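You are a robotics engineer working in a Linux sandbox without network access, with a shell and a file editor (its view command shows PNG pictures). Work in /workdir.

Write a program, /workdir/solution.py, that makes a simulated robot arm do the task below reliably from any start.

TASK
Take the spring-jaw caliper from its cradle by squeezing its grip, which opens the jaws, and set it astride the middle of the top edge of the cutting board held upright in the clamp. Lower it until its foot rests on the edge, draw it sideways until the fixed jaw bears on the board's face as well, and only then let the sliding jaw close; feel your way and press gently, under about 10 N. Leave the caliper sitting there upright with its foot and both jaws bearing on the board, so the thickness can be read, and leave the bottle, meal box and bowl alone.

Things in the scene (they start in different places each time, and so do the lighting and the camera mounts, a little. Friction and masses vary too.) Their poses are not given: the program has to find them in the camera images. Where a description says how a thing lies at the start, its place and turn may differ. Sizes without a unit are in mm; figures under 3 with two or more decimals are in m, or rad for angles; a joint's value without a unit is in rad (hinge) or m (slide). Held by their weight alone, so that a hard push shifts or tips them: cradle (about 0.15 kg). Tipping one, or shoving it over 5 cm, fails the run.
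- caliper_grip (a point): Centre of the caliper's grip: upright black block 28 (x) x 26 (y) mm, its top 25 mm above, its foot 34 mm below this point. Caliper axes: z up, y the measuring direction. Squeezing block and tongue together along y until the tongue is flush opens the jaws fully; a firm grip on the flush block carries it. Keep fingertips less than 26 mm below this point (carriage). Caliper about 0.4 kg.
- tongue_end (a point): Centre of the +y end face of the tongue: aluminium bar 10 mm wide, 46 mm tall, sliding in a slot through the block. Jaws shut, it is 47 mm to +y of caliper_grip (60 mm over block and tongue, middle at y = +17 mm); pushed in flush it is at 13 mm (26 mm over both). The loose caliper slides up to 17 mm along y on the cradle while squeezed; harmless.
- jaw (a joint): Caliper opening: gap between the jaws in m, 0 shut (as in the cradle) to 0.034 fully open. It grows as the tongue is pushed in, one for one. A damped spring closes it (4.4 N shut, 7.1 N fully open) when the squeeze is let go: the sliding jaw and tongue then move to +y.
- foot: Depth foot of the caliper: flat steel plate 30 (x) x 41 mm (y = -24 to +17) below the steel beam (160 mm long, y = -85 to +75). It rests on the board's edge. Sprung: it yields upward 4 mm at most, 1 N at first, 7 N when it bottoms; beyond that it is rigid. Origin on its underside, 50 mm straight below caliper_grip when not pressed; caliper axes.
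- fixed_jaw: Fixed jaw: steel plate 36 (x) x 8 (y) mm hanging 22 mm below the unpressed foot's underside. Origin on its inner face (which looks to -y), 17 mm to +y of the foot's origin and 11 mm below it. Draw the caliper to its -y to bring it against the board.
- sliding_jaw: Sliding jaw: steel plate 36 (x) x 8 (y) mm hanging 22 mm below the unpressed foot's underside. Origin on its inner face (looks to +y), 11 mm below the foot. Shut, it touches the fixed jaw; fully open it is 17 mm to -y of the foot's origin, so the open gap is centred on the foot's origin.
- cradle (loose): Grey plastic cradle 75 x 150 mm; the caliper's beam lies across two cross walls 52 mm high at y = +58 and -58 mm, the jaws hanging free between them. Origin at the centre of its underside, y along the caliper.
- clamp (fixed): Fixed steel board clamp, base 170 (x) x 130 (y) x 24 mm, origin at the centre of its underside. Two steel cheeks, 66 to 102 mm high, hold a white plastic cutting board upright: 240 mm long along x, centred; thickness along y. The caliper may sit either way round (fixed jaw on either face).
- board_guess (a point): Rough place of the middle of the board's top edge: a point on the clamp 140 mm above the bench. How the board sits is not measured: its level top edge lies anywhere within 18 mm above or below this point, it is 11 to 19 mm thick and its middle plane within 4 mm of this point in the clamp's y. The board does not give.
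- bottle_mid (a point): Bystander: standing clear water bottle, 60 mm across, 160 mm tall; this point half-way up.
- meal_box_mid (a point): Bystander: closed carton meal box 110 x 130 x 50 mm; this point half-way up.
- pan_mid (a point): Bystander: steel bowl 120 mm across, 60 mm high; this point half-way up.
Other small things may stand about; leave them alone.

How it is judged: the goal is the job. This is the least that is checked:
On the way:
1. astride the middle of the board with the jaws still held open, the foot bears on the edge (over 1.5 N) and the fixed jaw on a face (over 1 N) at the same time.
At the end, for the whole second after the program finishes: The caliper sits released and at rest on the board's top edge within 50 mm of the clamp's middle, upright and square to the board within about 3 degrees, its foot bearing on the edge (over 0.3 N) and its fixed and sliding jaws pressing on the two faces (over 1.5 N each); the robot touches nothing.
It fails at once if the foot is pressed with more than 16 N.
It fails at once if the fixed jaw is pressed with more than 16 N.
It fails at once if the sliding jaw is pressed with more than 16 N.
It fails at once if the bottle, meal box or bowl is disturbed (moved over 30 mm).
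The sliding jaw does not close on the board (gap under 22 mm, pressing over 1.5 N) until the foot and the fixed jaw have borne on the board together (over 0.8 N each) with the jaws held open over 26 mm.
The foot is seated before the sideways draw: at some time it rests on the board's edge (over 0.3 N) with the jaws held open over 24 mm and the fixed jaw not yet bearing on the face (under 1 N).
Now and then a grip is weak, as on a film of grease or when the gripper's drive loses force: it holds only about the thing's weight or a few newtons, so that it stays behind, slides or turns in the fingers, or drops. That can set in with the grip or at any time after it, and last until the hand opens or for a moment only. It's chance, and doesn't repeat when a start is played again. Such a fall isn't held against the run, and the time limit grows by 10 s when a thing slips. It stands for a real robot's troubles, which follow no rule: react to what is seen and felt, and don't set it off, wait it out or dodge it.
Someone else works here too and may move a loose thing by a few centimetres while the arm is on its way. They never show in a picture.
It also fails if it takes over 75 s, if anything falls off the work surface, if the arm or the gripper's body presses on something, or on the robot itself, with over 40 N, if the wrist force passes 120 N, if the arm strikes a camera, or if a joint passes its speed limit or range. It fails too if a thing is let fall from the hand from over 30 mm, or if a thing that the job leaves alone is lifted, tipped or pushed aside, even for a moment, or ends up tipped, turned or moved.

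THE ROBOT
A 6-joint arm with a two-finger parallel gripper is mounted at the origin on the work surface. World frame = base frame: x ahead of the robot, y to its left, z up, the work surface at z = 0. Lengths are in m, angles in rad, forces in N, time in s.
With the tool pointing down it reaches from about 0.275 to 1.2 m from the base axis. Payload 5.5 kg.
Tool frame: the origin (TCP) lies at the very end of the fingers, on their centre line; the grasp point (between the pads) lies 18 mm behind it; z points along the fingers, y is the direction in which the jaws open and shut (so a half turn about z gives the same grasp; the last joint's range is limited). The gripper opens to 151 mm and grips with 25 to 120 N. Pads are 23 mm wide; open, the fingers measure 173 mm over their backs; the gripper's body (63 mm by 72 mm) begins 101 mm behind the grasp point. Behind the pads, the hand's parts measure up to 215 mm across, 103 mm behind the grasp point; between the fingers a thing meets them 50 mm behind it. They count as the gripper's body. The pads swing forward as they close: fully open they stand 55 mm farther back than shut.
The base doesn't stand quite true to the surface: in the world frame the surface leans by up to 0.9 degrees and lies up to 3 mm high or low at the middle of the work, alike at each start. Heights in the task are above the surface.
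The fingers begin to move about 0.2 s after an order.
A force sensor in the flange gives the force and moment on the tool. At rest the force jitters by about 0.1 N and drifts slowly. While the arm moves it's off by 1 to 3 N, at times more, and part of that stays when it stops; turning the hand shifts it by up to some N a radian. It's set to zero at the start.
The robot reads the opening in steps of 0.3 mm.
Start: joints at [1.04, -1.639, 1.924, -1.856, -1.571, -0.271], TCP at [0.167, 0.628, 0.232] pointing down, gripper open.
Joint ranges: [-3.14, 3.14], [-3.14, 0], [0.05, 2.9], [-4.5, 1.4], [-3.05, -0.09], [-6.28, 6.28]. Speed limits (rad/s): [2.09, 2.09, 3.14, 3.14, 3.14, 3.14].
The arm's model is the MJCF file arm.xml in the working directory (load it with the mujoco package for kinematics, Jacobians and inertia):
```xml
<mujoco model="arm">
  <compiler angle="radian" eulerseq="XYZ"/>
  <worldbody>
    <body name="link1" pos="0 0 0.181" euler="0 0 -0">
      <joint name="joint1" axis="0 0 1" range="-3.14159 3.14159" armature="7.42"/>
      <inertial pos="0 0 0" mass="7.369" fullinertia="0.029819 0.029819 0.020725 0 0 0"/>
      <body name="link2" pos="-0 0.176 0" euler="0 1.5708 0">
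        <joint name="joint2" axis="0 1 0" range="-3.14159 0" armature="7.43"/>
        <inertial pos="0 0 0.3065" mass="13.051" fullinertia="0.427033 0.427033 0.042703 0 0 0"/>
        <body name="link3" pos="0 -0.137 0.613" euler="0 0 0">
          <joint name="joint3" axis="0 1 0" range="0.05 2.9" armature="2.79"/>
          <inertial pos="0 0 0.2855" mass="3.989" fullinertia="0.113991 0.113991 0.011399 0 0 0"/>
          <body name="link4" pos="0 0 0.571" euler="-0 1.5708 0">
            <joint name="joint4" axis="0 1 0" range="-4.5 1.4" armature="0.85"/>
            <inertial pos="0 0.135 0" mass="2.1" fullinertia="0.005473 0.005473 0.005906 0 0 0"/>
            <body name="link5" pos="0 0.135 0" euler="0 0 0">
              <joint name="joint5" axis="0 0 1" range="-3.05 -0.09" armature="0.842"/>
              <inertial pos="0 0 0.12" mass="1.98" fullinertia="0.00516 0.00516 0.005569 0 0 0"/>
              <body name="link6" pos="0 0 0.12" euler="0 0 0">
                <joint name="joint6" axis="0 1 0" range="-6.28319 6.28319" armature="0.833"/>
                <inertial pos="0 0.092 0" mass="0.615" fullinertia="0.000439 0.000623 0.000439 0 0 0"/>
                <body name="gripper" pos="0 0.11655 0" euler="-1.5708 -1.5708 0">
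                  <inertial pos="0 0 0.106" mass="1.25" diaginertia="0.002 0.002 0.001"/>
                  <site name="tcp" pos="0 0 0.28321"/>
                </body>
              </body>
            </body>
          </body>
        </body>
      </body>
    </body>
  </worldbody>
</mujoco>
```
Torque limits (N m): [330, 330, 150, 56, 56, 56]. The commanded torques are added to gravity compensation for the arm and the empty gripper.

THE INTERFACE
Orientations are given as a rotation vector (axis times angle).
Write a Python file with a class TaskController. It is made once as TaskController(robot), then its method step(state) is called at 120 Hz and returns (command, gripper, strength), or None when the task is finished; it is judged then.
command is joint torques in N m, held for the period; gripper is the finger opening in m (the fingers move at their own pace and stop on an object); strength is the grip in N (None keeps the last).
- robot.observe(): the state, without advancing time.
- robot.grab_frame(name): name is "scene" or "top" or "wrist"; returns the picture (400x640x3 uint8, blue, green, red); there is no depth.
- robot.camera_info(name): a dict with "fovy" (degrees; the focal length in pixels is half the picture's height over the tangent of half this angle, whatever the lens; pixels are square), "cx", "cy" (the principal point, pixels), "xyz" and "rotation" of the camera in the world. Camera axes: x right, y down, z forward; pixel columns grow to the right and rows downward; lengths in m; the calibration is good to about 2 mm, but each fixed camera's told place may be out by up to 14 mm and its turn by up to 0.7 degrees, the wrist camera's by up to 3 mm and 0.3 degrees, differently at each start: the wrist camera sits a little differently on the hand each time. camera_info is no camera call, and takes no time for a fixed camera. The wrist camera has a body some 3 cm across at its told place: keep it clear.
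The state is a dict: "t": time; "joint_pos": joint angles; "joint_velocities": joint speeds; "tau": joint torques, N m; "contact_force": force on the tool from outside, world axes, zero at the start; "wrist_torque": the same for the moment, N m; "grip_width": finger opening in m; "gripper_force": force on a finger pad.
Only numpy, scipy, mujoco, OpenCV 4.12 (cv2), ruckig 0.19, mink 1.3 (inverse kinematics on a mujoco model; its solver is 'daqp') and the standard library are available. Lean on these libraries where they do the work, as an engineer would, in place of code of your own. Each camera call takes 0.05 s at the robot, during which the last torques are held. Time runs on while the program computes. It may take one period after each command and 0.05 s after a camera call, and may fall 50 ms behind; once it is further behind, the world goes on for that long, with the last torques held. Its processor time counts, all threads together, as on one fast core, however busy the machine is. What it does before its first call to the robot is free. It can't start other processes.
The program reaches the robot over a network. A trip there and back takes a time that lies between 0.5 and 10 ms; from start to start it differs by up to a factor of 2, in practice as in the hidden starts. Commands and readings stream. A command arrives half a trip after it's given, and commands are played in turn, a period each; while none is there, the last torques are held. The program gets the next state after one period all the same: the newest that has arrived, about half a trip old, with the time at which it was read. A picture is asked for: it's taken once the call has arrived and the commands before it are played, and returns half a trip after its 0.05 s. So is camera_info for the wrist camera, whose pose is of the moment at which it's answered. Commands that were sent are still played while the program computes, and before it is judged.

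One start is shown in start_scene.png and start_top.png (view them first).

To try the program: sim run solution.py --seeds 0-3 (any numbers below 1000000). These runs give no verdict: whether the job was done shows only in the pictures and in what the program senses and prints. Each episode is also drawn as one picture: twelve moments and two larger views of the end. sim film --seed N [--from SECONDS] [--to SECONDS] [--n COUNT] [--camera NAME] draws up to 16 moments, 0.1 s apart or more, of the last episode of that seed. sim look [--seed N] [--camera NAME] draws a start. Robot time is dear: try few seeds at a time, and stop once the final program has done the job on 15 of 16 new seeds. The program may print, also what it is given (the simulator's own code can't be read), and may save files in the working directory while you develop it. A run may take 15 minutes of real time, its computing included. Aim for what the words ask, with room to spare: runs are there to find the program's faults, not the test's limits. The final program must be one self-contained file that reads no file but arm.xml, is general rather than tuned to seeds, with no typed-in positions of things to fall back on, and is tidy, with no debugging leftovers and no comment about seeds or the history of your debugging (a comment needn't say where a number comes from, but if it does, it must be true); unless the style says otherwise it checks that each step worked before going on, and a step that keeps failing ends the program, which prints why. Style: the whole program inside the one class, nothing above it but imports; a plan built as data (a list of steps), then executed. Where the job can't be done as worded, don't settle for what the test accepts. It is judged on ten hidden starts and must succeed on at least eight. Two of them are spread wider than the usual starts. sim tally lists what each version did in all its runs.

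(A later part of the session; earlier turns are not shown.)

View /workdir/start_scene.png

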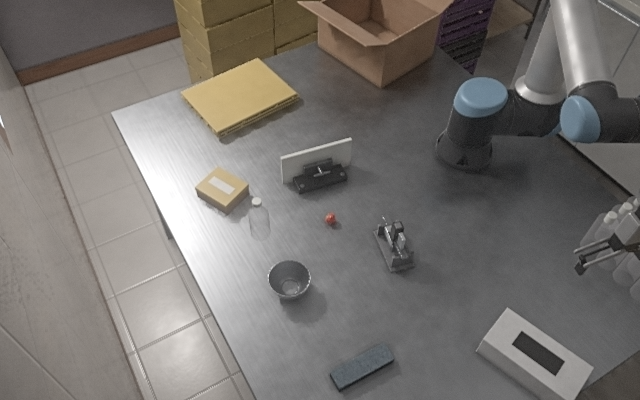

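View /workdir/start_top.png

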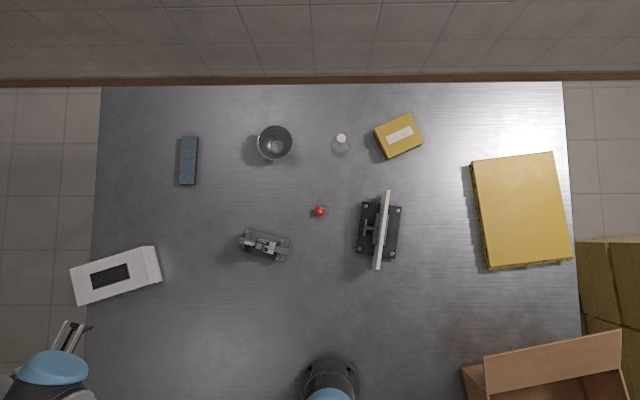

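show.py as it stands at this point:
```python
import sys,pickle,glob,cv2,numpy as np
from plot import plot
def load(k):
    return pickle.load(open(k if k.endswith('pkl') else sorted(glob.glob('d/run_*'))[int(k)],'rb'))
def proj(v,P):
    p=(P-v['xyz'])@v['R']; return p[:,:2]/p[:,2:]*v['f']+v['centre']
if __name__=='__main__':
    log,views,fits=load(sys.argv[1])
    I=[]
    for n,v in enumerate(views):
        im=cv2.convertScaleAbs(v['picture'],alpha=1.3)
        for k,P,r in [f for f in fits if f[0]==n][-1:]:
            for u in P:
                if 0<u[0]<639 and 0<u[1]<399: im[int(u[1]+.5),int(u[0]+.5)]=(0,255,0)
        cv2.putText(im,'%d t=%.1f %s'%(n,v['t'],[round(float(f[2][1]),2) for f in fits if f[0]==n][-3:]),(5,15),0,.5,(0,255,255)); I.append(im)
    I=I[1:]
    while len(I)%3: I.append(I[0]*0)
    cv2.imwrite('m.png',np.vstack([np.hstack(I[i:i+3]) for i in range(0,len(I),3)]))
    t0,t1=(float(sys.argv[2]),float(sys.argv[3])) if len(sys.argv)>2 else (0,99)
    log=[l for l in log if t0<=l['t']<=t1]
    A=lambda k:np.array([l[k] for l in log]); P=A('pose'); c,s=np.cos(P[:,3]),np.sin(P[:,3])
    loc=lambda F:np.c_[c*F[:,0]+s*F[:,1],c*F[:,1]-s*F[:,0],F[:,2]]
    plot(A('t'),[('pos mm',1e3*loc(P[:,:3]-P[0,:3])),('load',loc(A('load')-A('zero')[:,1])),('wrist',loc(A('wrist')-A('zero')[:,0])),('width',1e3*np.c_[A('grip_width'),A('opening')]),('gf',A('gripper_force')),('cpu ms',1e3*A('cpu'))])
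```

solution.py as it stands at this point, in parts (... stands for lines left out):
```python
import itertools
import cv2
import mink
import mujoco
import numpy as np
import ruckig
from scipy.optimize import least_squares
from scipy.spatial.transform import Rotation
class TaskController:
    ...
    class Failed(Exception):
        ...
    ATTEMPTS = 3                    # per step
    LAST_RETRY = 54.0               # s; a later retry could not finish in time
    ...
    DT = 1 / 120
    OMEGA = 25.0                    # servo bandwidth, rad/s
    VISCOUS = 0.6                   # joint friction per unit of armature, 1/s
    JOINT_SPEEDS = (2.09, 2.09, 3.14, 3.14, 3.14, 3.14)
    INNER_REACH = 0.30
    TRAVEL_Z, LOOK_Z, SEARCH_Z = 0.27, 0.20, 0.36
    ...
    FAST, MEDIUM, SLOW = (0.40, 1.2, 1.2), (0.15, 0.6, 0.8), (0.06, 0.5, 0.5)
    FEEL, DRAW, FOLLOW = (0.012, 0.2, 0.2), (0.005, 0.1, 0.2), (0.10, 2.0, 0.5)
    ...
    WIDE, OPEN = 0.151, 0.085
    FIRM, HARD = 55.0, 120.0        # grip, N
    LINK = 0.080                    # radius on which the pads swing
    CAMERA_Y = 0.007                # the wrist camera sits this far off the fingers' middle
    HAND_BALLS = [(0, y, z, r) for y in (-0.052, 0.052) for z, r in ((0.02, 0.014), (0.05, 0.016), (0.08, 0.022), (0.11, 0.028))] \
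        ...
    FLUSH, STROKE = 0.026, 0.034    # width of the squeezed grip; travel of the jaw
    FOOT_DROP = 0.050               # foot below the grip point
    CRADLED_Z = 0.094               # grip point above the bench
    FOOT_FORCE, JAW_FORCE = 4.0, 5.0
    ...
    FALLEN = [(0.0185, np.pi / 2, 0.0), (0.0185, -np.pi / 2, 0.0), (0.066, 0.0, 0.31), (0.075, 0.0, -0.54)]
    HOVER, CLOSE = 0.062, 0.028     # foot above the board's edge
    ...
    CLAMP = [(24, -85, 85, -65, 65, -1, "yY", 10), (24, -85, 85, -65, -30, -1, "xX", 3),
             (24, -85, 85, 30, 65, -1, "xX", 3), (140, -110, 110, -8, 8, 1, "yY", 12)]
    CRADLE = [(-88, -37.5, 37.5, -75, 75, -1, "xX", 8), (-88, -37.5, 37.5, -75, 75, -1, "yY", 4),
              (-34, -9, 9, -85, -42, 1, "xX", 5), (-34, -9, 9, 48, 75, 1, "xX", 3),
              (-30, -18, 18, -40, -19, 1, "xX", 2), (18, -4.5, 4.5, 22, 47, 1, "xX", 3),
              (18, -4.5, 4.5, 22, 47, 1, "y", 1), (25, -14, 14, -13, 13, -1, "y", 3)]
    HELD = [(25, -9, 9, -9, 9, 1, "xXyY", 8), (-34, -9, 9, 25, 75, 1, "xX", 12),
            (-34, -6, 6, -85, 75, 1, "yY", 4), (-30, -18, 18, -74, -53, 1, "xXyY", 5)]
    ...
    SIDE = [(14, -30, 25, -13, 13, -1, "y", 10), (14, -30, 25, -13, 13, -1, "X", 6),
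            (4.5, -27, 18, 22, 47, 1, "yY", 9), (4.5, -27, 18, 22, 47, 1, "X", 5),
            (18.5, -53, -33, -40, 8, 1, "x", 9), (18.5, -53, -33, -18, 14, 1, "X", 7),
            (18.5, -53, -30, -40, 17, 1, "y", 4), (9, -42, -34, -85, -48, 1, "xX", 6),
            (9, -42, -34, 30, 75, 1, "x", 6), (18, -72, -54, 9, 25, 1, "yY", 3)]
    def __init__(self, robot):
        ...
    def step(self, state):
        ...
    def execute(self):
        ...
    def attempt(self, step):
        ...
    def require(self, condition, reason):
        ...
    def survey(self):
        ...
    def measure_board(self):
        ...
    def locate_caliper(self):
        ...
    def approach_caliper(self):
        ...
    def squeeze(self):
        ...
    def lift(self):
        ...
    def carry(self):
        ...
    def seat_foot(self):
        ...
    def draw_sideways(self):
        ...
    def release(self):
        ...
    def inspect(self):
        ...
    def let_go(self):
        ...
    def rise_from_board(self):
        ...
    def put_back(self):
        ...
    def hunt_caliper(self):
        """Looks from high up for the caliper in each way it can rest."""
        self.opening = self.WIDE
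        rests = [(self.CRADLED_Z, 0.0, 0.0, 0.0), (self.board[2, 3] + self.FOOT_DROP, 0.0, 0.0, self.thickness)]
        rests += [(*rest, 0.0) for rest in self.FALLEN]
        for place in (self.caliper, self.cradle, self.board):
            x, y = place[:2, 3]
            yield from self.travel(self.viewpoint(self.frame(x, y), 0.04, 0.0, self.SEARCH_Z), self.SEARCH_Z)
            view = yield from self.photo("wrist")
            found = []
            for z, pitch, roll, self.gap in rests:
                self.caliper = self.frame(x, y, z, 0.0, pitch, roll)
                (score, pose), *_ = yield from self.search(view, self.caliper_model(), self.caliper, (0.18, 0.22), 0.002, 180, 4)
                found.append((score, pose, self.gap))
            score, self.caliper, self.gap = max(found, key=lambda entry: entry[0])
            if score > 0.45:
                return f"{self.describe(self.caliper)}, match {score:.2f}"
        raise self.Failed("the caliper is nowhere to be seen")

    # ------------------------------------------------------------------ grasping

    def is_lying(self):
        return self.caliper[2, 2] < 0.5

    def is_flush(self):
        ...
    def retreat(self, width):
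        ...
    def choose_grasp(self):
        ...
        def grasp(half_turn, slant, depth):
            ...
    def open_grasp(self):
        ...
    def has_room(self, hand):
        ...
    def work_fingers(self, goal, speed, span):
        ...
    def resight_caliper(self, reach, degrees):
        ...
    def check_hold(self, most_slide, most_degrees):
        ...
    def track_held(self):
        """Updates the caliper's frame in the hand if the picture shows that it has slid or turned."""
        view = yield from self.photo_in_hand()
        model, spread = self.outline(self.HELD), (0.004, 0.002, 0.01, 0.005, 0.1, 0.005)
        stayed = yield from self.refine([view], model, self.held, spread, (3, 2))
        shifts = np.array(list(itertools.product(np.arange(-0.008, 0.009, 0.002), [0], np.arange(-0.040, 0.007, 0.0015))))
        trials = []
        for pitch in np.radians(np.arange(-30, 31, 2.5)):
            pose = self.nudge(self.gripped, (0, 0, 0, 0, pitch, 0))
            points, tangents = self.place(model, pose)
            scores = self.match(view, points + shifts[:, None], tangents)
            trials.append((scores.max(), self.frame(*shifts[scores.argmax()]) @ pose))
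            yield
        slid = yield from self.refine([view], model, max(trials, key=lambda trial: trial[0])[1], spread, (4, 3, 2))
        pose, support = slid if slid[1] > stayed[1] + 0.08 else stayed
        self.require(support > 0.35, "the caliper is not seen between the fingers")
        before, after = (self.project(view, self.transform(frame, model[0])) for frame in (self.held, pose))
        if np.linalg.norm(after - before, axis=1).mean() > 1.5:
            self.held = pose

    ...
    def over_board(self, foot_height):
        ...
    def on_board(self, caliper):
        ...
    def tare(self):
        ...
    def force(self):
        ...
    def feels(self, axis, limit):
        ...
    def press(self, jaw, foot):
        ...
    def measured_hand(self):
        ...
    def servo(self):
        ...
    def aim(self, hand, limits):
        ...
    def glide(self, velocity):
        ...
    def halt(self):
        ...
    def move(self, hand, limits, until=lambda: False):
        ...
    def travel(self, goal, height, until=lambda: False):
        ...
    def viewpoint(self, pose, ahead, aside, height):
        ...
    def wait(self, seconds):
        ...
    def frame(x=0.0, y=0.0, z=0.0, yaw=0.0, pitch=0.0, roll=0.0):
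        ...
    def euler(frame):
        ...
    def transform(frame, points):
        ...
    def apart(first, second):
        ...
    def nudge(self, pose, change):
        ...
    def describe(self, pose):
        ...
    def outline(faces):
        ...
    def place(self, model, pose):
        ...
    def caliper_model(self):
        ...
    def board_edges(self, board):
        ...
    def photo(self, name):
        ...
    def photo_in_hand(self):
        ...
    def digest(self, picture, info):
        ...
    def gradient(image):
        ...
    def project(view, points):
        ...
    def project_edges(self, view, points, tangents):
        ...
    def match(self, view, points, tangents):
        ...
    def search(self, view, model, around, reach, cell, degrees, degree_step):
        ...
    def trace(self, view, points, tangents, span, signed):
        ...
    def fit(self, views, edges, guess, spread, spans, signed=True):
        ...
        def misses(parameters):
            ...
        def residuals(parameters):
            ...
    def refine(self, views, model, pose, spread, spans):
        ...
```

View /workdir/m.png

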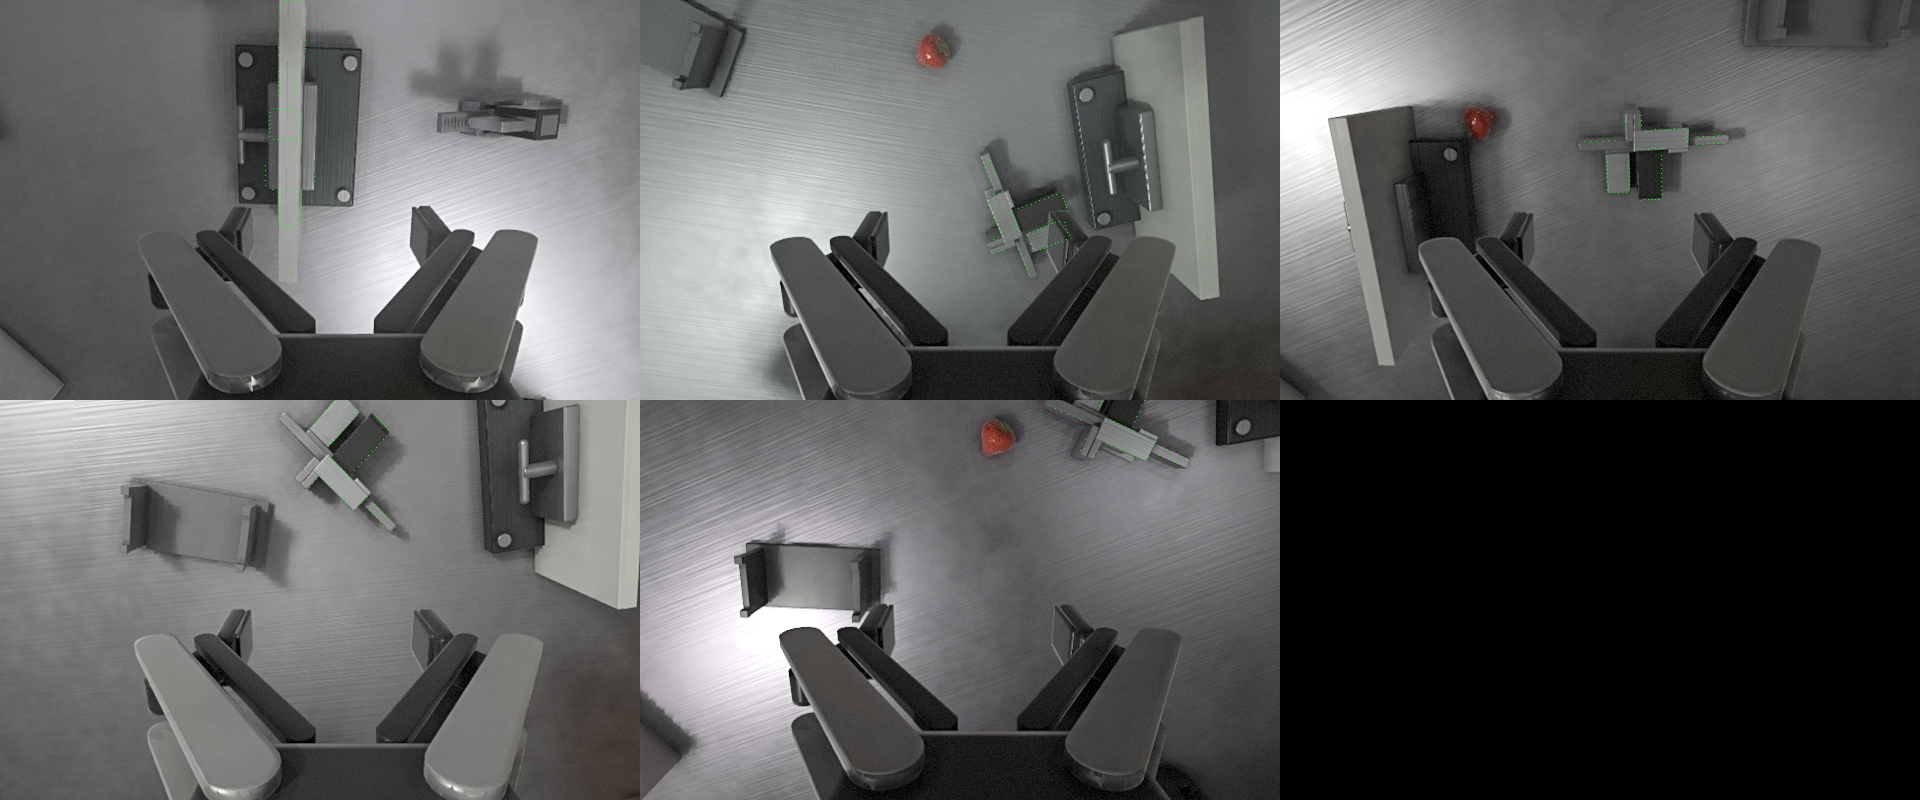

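```bash
cd /workdir; cat > ed.py <<'E'
s=open('solution.py').read()
def rep(a,b):
    global s
    assert s.count(a)==1,(s.count(a),a)
    s=s.replace(a,b)
def between(a,b,new):
    global s
    i=s.index(a); j=s.index(b,i); s=s[:i]+new+s[j:]
def save(): open('solution.py','w').write(s)
E
python - <<'E'
from ed import *
between("        rests = [(self.CRADLED_Z","        raise self.Failed(\"the caliper is nowhere",'''        for place in (self.caliper, self.cradle, self.board):
            x, y = place[:2, 3]
            yield from self.travel(self.viewpoint(self.frame(x, y), 0.04, 0.0, self.SEARCH_Z), self.SEARCH_Z)
            view = yield from self.photo("wrist")
            found, self.gap = [], 0.0
            for z, pitch, roll in [(self.CRADLED_Z, 0.0, 0.0)] + self.FALLEN:
                self.caliper = self.frame(x, y, z, 0.0, pitch, roll)
                matches = yield from self.search(view, self.caliper_model(), self.caliper, (0.18, 0.22), 0.002, 180, 4)
                # From above, the board's edge passes for the caliper's beam
                found += [(score, pose, self.gap) for score, pose in matches
                          if np.any(abs(self.on_board(pose)[:2, 3]) > (0.16, 0.045))]
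            self.gap = self.thickness
            for yaw in (0.0, np.pi):
                self.caliper = self.board @ self.frame(z=self.FOOT_DROP, yaw=yaw)
                (score, pose), *_ = yield from self.search(view, self.caliper_model(), self.caliper, (0.05, 0.05), 0.002, 4, 4)
                found.append((score, pose, self.gap))
            score, self.caliper, self.gap = max(found, key=lambda entry: entry[0])
            if score > 0.45:
                return f"{self.describe(self.caliper)}, match {score:.2f}"
''')
rep("(0.004, 0.002, 0.01, 0.005, 0.1, 0.005)","(5e-4, 0.002, 0.01, 0.005, 0.1, 0.005)")
rep("np.arange(-0.008, 0.009, 0.002), [0], np.arange(-0.040, 0.007, 0.0015)","(-0.003, 0, 0.003), [0], np.arange(-0.040, 0.007, 0.001)")
between("        before, after = (self.project","    # ---",'''        before, after = (self.project(view, self.transform(frame, np.array([0, 0, 0.025]))) for frame in (self.held, pose))
        if np.linalg.norm(after - before) > 1.5 or abs(self.euler(np.linalg.inv(self.held) @ pose)[1]) > np.radians(2.5):
            self.held = pose

''')
save()
E
python t3.py | tail -13; cat solution.py dev.txt > dev.py; sim run dev.py --seeds 11,15,16,17
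```

```text
0.59 0.72 z87.9 [-0.13  0.8 ] | 0.63 [ 0.1  -0.33 19.99] [ 0.09 -0.2   0.09] [0. 0.] [0. 0.] [0. 0.] 0.05s
0.64 0.83 z96.5 [0.25 1.  ] | 0.64 [-0.03  1.72 19.99] [ 0.14 -0.31  0.17] [0. 0.] [0. 0.] [0. 0.] 0.06s
0.74 0.90 z95.6 [0.4  0.75] | 0.73 [ 0.07 -0.58 20.02] [0.07 0.1  0.01] [0. 0.] [0. 0.] [0. 0.] 0.07s
0.67 0.76 z91.8 [-0.14  1.11] | 0.74 [-0.02  0.33 19.98] [ 0.03 -0.41  0.12] [0. 0.] [0. 0.] [0. 0.] 0.06s
0.62 0.73 z94.9 [-0.4   0.14] | 0.73 [ 0.14  0.24 19.98] [-0.01 -0.28  0.08] [0. 0.] [0. 0.] [0. 0.] 0.06s
0.67 0.87 z94.4 [0.23 0.15] | 0.74 [-0.03 -1.28 20.02] [0.06 0.08 0.02] [0. 0.] [0. 0.] [0. 0.] 0.05s
0.64 0.75 z94.1 [0.17 0.98] | 0.64 [ 0.2  -1.12 20.  ] [ 0.07 -0.2   0.16] [0. 0.] [0. 0.] [0. 0.] 0.07s
0.69 0.86 z95.5 [0.09 0.27] | 0.75 [ 0.02 -1.62 19.98] [ 0.04  0.03 -0.01] [0. 0.] [0. 0.] [0. 0.] 0.09s
0.68 0.88 z88.2 [0.02 0.76] | 0.82 [ 0.09  1.57 20.  ] [0.01 0.   0.08] [0. 0.] [0. 0.] [0. 0.] 0.06s
0.63 0.78 z89.1 [0.26 0.81]
0.74 0.83 z95.7 [-0.01  0.43] | 0.68 [ 0.15 -0.2  20.01] [0.1  0.36 0.19] [0. 0.] [0. 0.] [0. 0.] 0.08s
0.74 0.82 z98.0 [0.15 0.04] | 0.71 [-0.08 -2.13 19.99] [ 0.09  0.09 -0.04] [0. 0.] [0. 0.] [0. 0.] 0.06s
0.66 0.77 z96.1 [-0.45  1.14] | 0.69 [ 0.24 -1.2  19.97] [-0.17 -0.11 -0.03] [0. 0.] [-0.19 -3.83] [-0.19 -3.83] 0.06s
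seed 11: ran (31.97 s, 0.35 s of it while the program computed)
  peaks (forces smoothed over 0.04 s; joint_speed as a share of its limit): {'wrist_N': 6.67, 'joint_speed': 0.5}
  printed:
    d/run_1799222029098_9859.pkl
      0.6 s  survey: clamp at [388. 291.   0.] mm, heading -26.0, tilt 0.0, cradle at [ 442. -243.   94.] mm, heading -20.0, tilt 0.0
      4.8 s  measure_board: at [396.8 287.5 141.1] mm, heading -24.2, tilt 0.0, 13.0 mm thick, 97% of its edges seen
      8.7 s  locate_caliper: at [ 453.9 -247.6   89.8] mm, heading -20.7, tilt 1.1, 83% of its edges seen
     11.2 s  approach_caliper: ok
     13.6 s  squeeze: in hand at [ 0.  -1.6 20.1] mm, heading 0.0, tilt 0.1
     14.5 s  lift: weight 3.9 N
     17.6 s  carry: slid 0.0 mm in the fingers
     22.5 s  seat_foot: foot at -0.4 mm, pressing 4.0 N
     25.2 s  draw_sideways: drawn 10.6 mm, jaw 4.9 N, foot 3.9 N
     28.6 s  release: ok
     30.5 s  inspect: off the ideal seat by [-0.2 -0.3  1.4] mm, [ 0.2  0.5 -0.2] degrees
    Done: the caliper sits on the board.
seed 15: ran (30.85 s, 0.26 s of it while the program computed)
  peaks (forces smoothed over 0.04 s; joint_speed as a share of its limit): {'wrist_N': 7.07, 'joint_speed': 0.49}
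  printed:
    d/run_1799222029088_0933.pkl
      0.6 s  survey: clamp at [415. 183.   0.] mm, heading -22.0, tilt 0.0, cradle at [ 439. -270.   94.] mm, heading -32.0, tilt 0.0
      4.6 s  measure_board: at [417.4 182.6 154.3] mm, heading -23.4, tilt 0.0, 18.2 mm thick, 98% of its edges seen
      8.2 s  locate_caliper: at [ 437.5 -270.6   91.8] mm, heading -31.8, tilt 1.1, 76% of its edges seen
     10.7 s  approach_caliper: ok
     13.2 s  squeeze: in hand at [ 0.2  2.4 20.1] mm, heading -0.0, tilt 0.1
     14.1 s  lift: weight 4.4 N
     17.0 s  carry: slid 0.0 mm in the fingers
     21.9 s  seat_foot: foot at -0.6 mm, pressing 3.9 N
     24.4 s  draw_sideways: drawn 8.9 mm, jaw 5.1 N, foot 4.0 N
     27.5 s  release: ok
     29.4 s  inspect: off the ideal seat by [-0.7  0.   1.3] mm, [0.3 0.3 1.3] degrees
    Done: the caliper sits on the board.
seed 16: ran (31.37 s, 0.28 s of it while the program computed)
  peaks (forces smoothed over 0.04 s; joint_speed as a share of its limit): {'wrist_N': 7.08, 'joint_speed': 0.5}
  printed:
    d/run_1799222029140_9534.pkl
      0.6 s  survey: clamp at [ 604. -129.    0.] mm, heading -6.0, tilt 0.0, cradle at [418. 300.  94.] mm, heading 48.0, tilt 0.0
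      5.1 s  measure_board: at [ 614.2 -119.7  145.4] mm, heading -7.8, tilt 0.0, 16.2 mm thick, 98% of its edges seen
      8.3 s  locate_caliper: at [426.5 307.6  98.4] mm, heading 49.0, tilt 0.6, 80% of its edges seen
     10.8 s  approach_caliper: ok
     13.2 s  squeeze: in hand at [ 0.1 -0.1 20. ] mm, heading 0.0, tilt 0.2
     14.1 s  lift: weight 4.3 N
     17.0 s  carry: slid 0.0 mm in the fingers
     21.9 s  seat_foot: foot at -0.1 mm, pressing 3.9 N
     24.8 s  draw_sideways: drawn 10.6 mm, jaw 5.0 N, foot 3.9 N
     27.9 s  release: ok
     29.9 s  inspect: off the ideal seat by [-0.2 -0.3  1.3] mm, [0.1 0.5 0.2] degrees
    Done: the caliper sits on the board.
seed 17: ran (48.46 s, 0.61 s of it while the program computed)
  peaks (forces smoothed over 0.04 s; joint_speed as a share of its limit): {'wrist_N': 7.37, 'joint_speed': 0.44}
  printed:
    d/run_1799222029123_5742.pkl
      0.6 s  survey: clamp at [523. 216.   0.] mm, heading -6.0, tilt 0.0, cradle at [ 469. -249.   94.] mm, heading 8.0, tilt 0.0
      4.4 s  measure_board: at [537.6 207.1 145.6] mm, heading -6.9, tilt 0.0, 18.9 mm thick, 100% of its edges seen
      8.2 s  locate_caliper: at [ 488.8 -262.3   92. ] mm, heading 7.0, tilt 0.5, 97% of its edges seen
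     10.7 s  approach_caliper: ok
     13.2 s  squeeze: in hand at [ 0.3  0.1 20. ] mm, heading -0.0, tilt 0.2
     14.1 s  lift: weight 4.6 N
     17.1 s  carry: slid 0.0 mm in the fingers
     21.9 s  seat_foot: foot at -0.4 mm, pressing 4.0 N
     24.5 s  draw_sideways: drawn 8.9 mm, jaw 5.0 N, foot 4.1 N
     27.6 s  release: ok
     30.7 s  inspect: FAILED, the two views of the caliper do not agree
     32.7 s  locate_caliper: FAILED, the two views of the caliper do not agree
     36.3 s  hunt_caliper: at [537.6 199.1 195.6] mm, heading -6.9, tilt 0.0, match 0.51
     39.7 s  locate_caliper: FAILED, the two views of the caliper do not agree
     43.6 s  hunt_caliper: at [537.6 199.1 195.6] mm, heading -6.9, tilt 0.0, match 0.50
     46.9 s  locate_caliper: FAILED, the two views of the caliper do not agree
    Giving up: locate_caliper failed 3 time(s) and cannot be put right.
seed 11 drawn, picture: /workdir/pics/film_27_11.png
seed 15 drawn, picture: /workdir/pics/film_27_15.png
seed 16 drawn, picture: /workdir/pics/film_27_16.png
seed 17 drawn, picture: /workdir/pics/film_27_17.png
4 run
```

```bash
cd /workdir; python - <<'E'
from show import *
log,views,fits=load('d/run_1799222029123_5742.pkl')
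out=[]
for n,v in enumerate(views):
  if 27<v['t']<33:
    F=[f for f in fits if f[0]==n]; print(n,[(round(f[2][1],2),f[3]) for f in F]); P=F[-1][1]; x,y=np.maximum(P.mean(0).astype(int)-(130,70),0)
    c=cv2.resize(v['picture'][y:y+140,x:x+260],None,fx=3,fy=3,interpolation=cv2.INTER_CUBIC)
    for u in (P-(x,y)+.5)*3-.5: cv2.circle(c,(int(u[0]+.5),int(u[1]+.5)),1,(0,255,0),-1)
    out.append(c)
cv2.imwrite('m.png',np.vstack([np.hstack(out[i:i+2]) for i in (0,2)]))
E
```

View /workdir/m.png

```text
12 [(np.float64(0.45), 1), (np.float64(0.27), 2)]
13 [(np.float64(0.27), 2)]
14 [(np.float64(0.43), 1), (np.float64(0.4), 2)]
15 [(np.float64(0.4), 2)]
```

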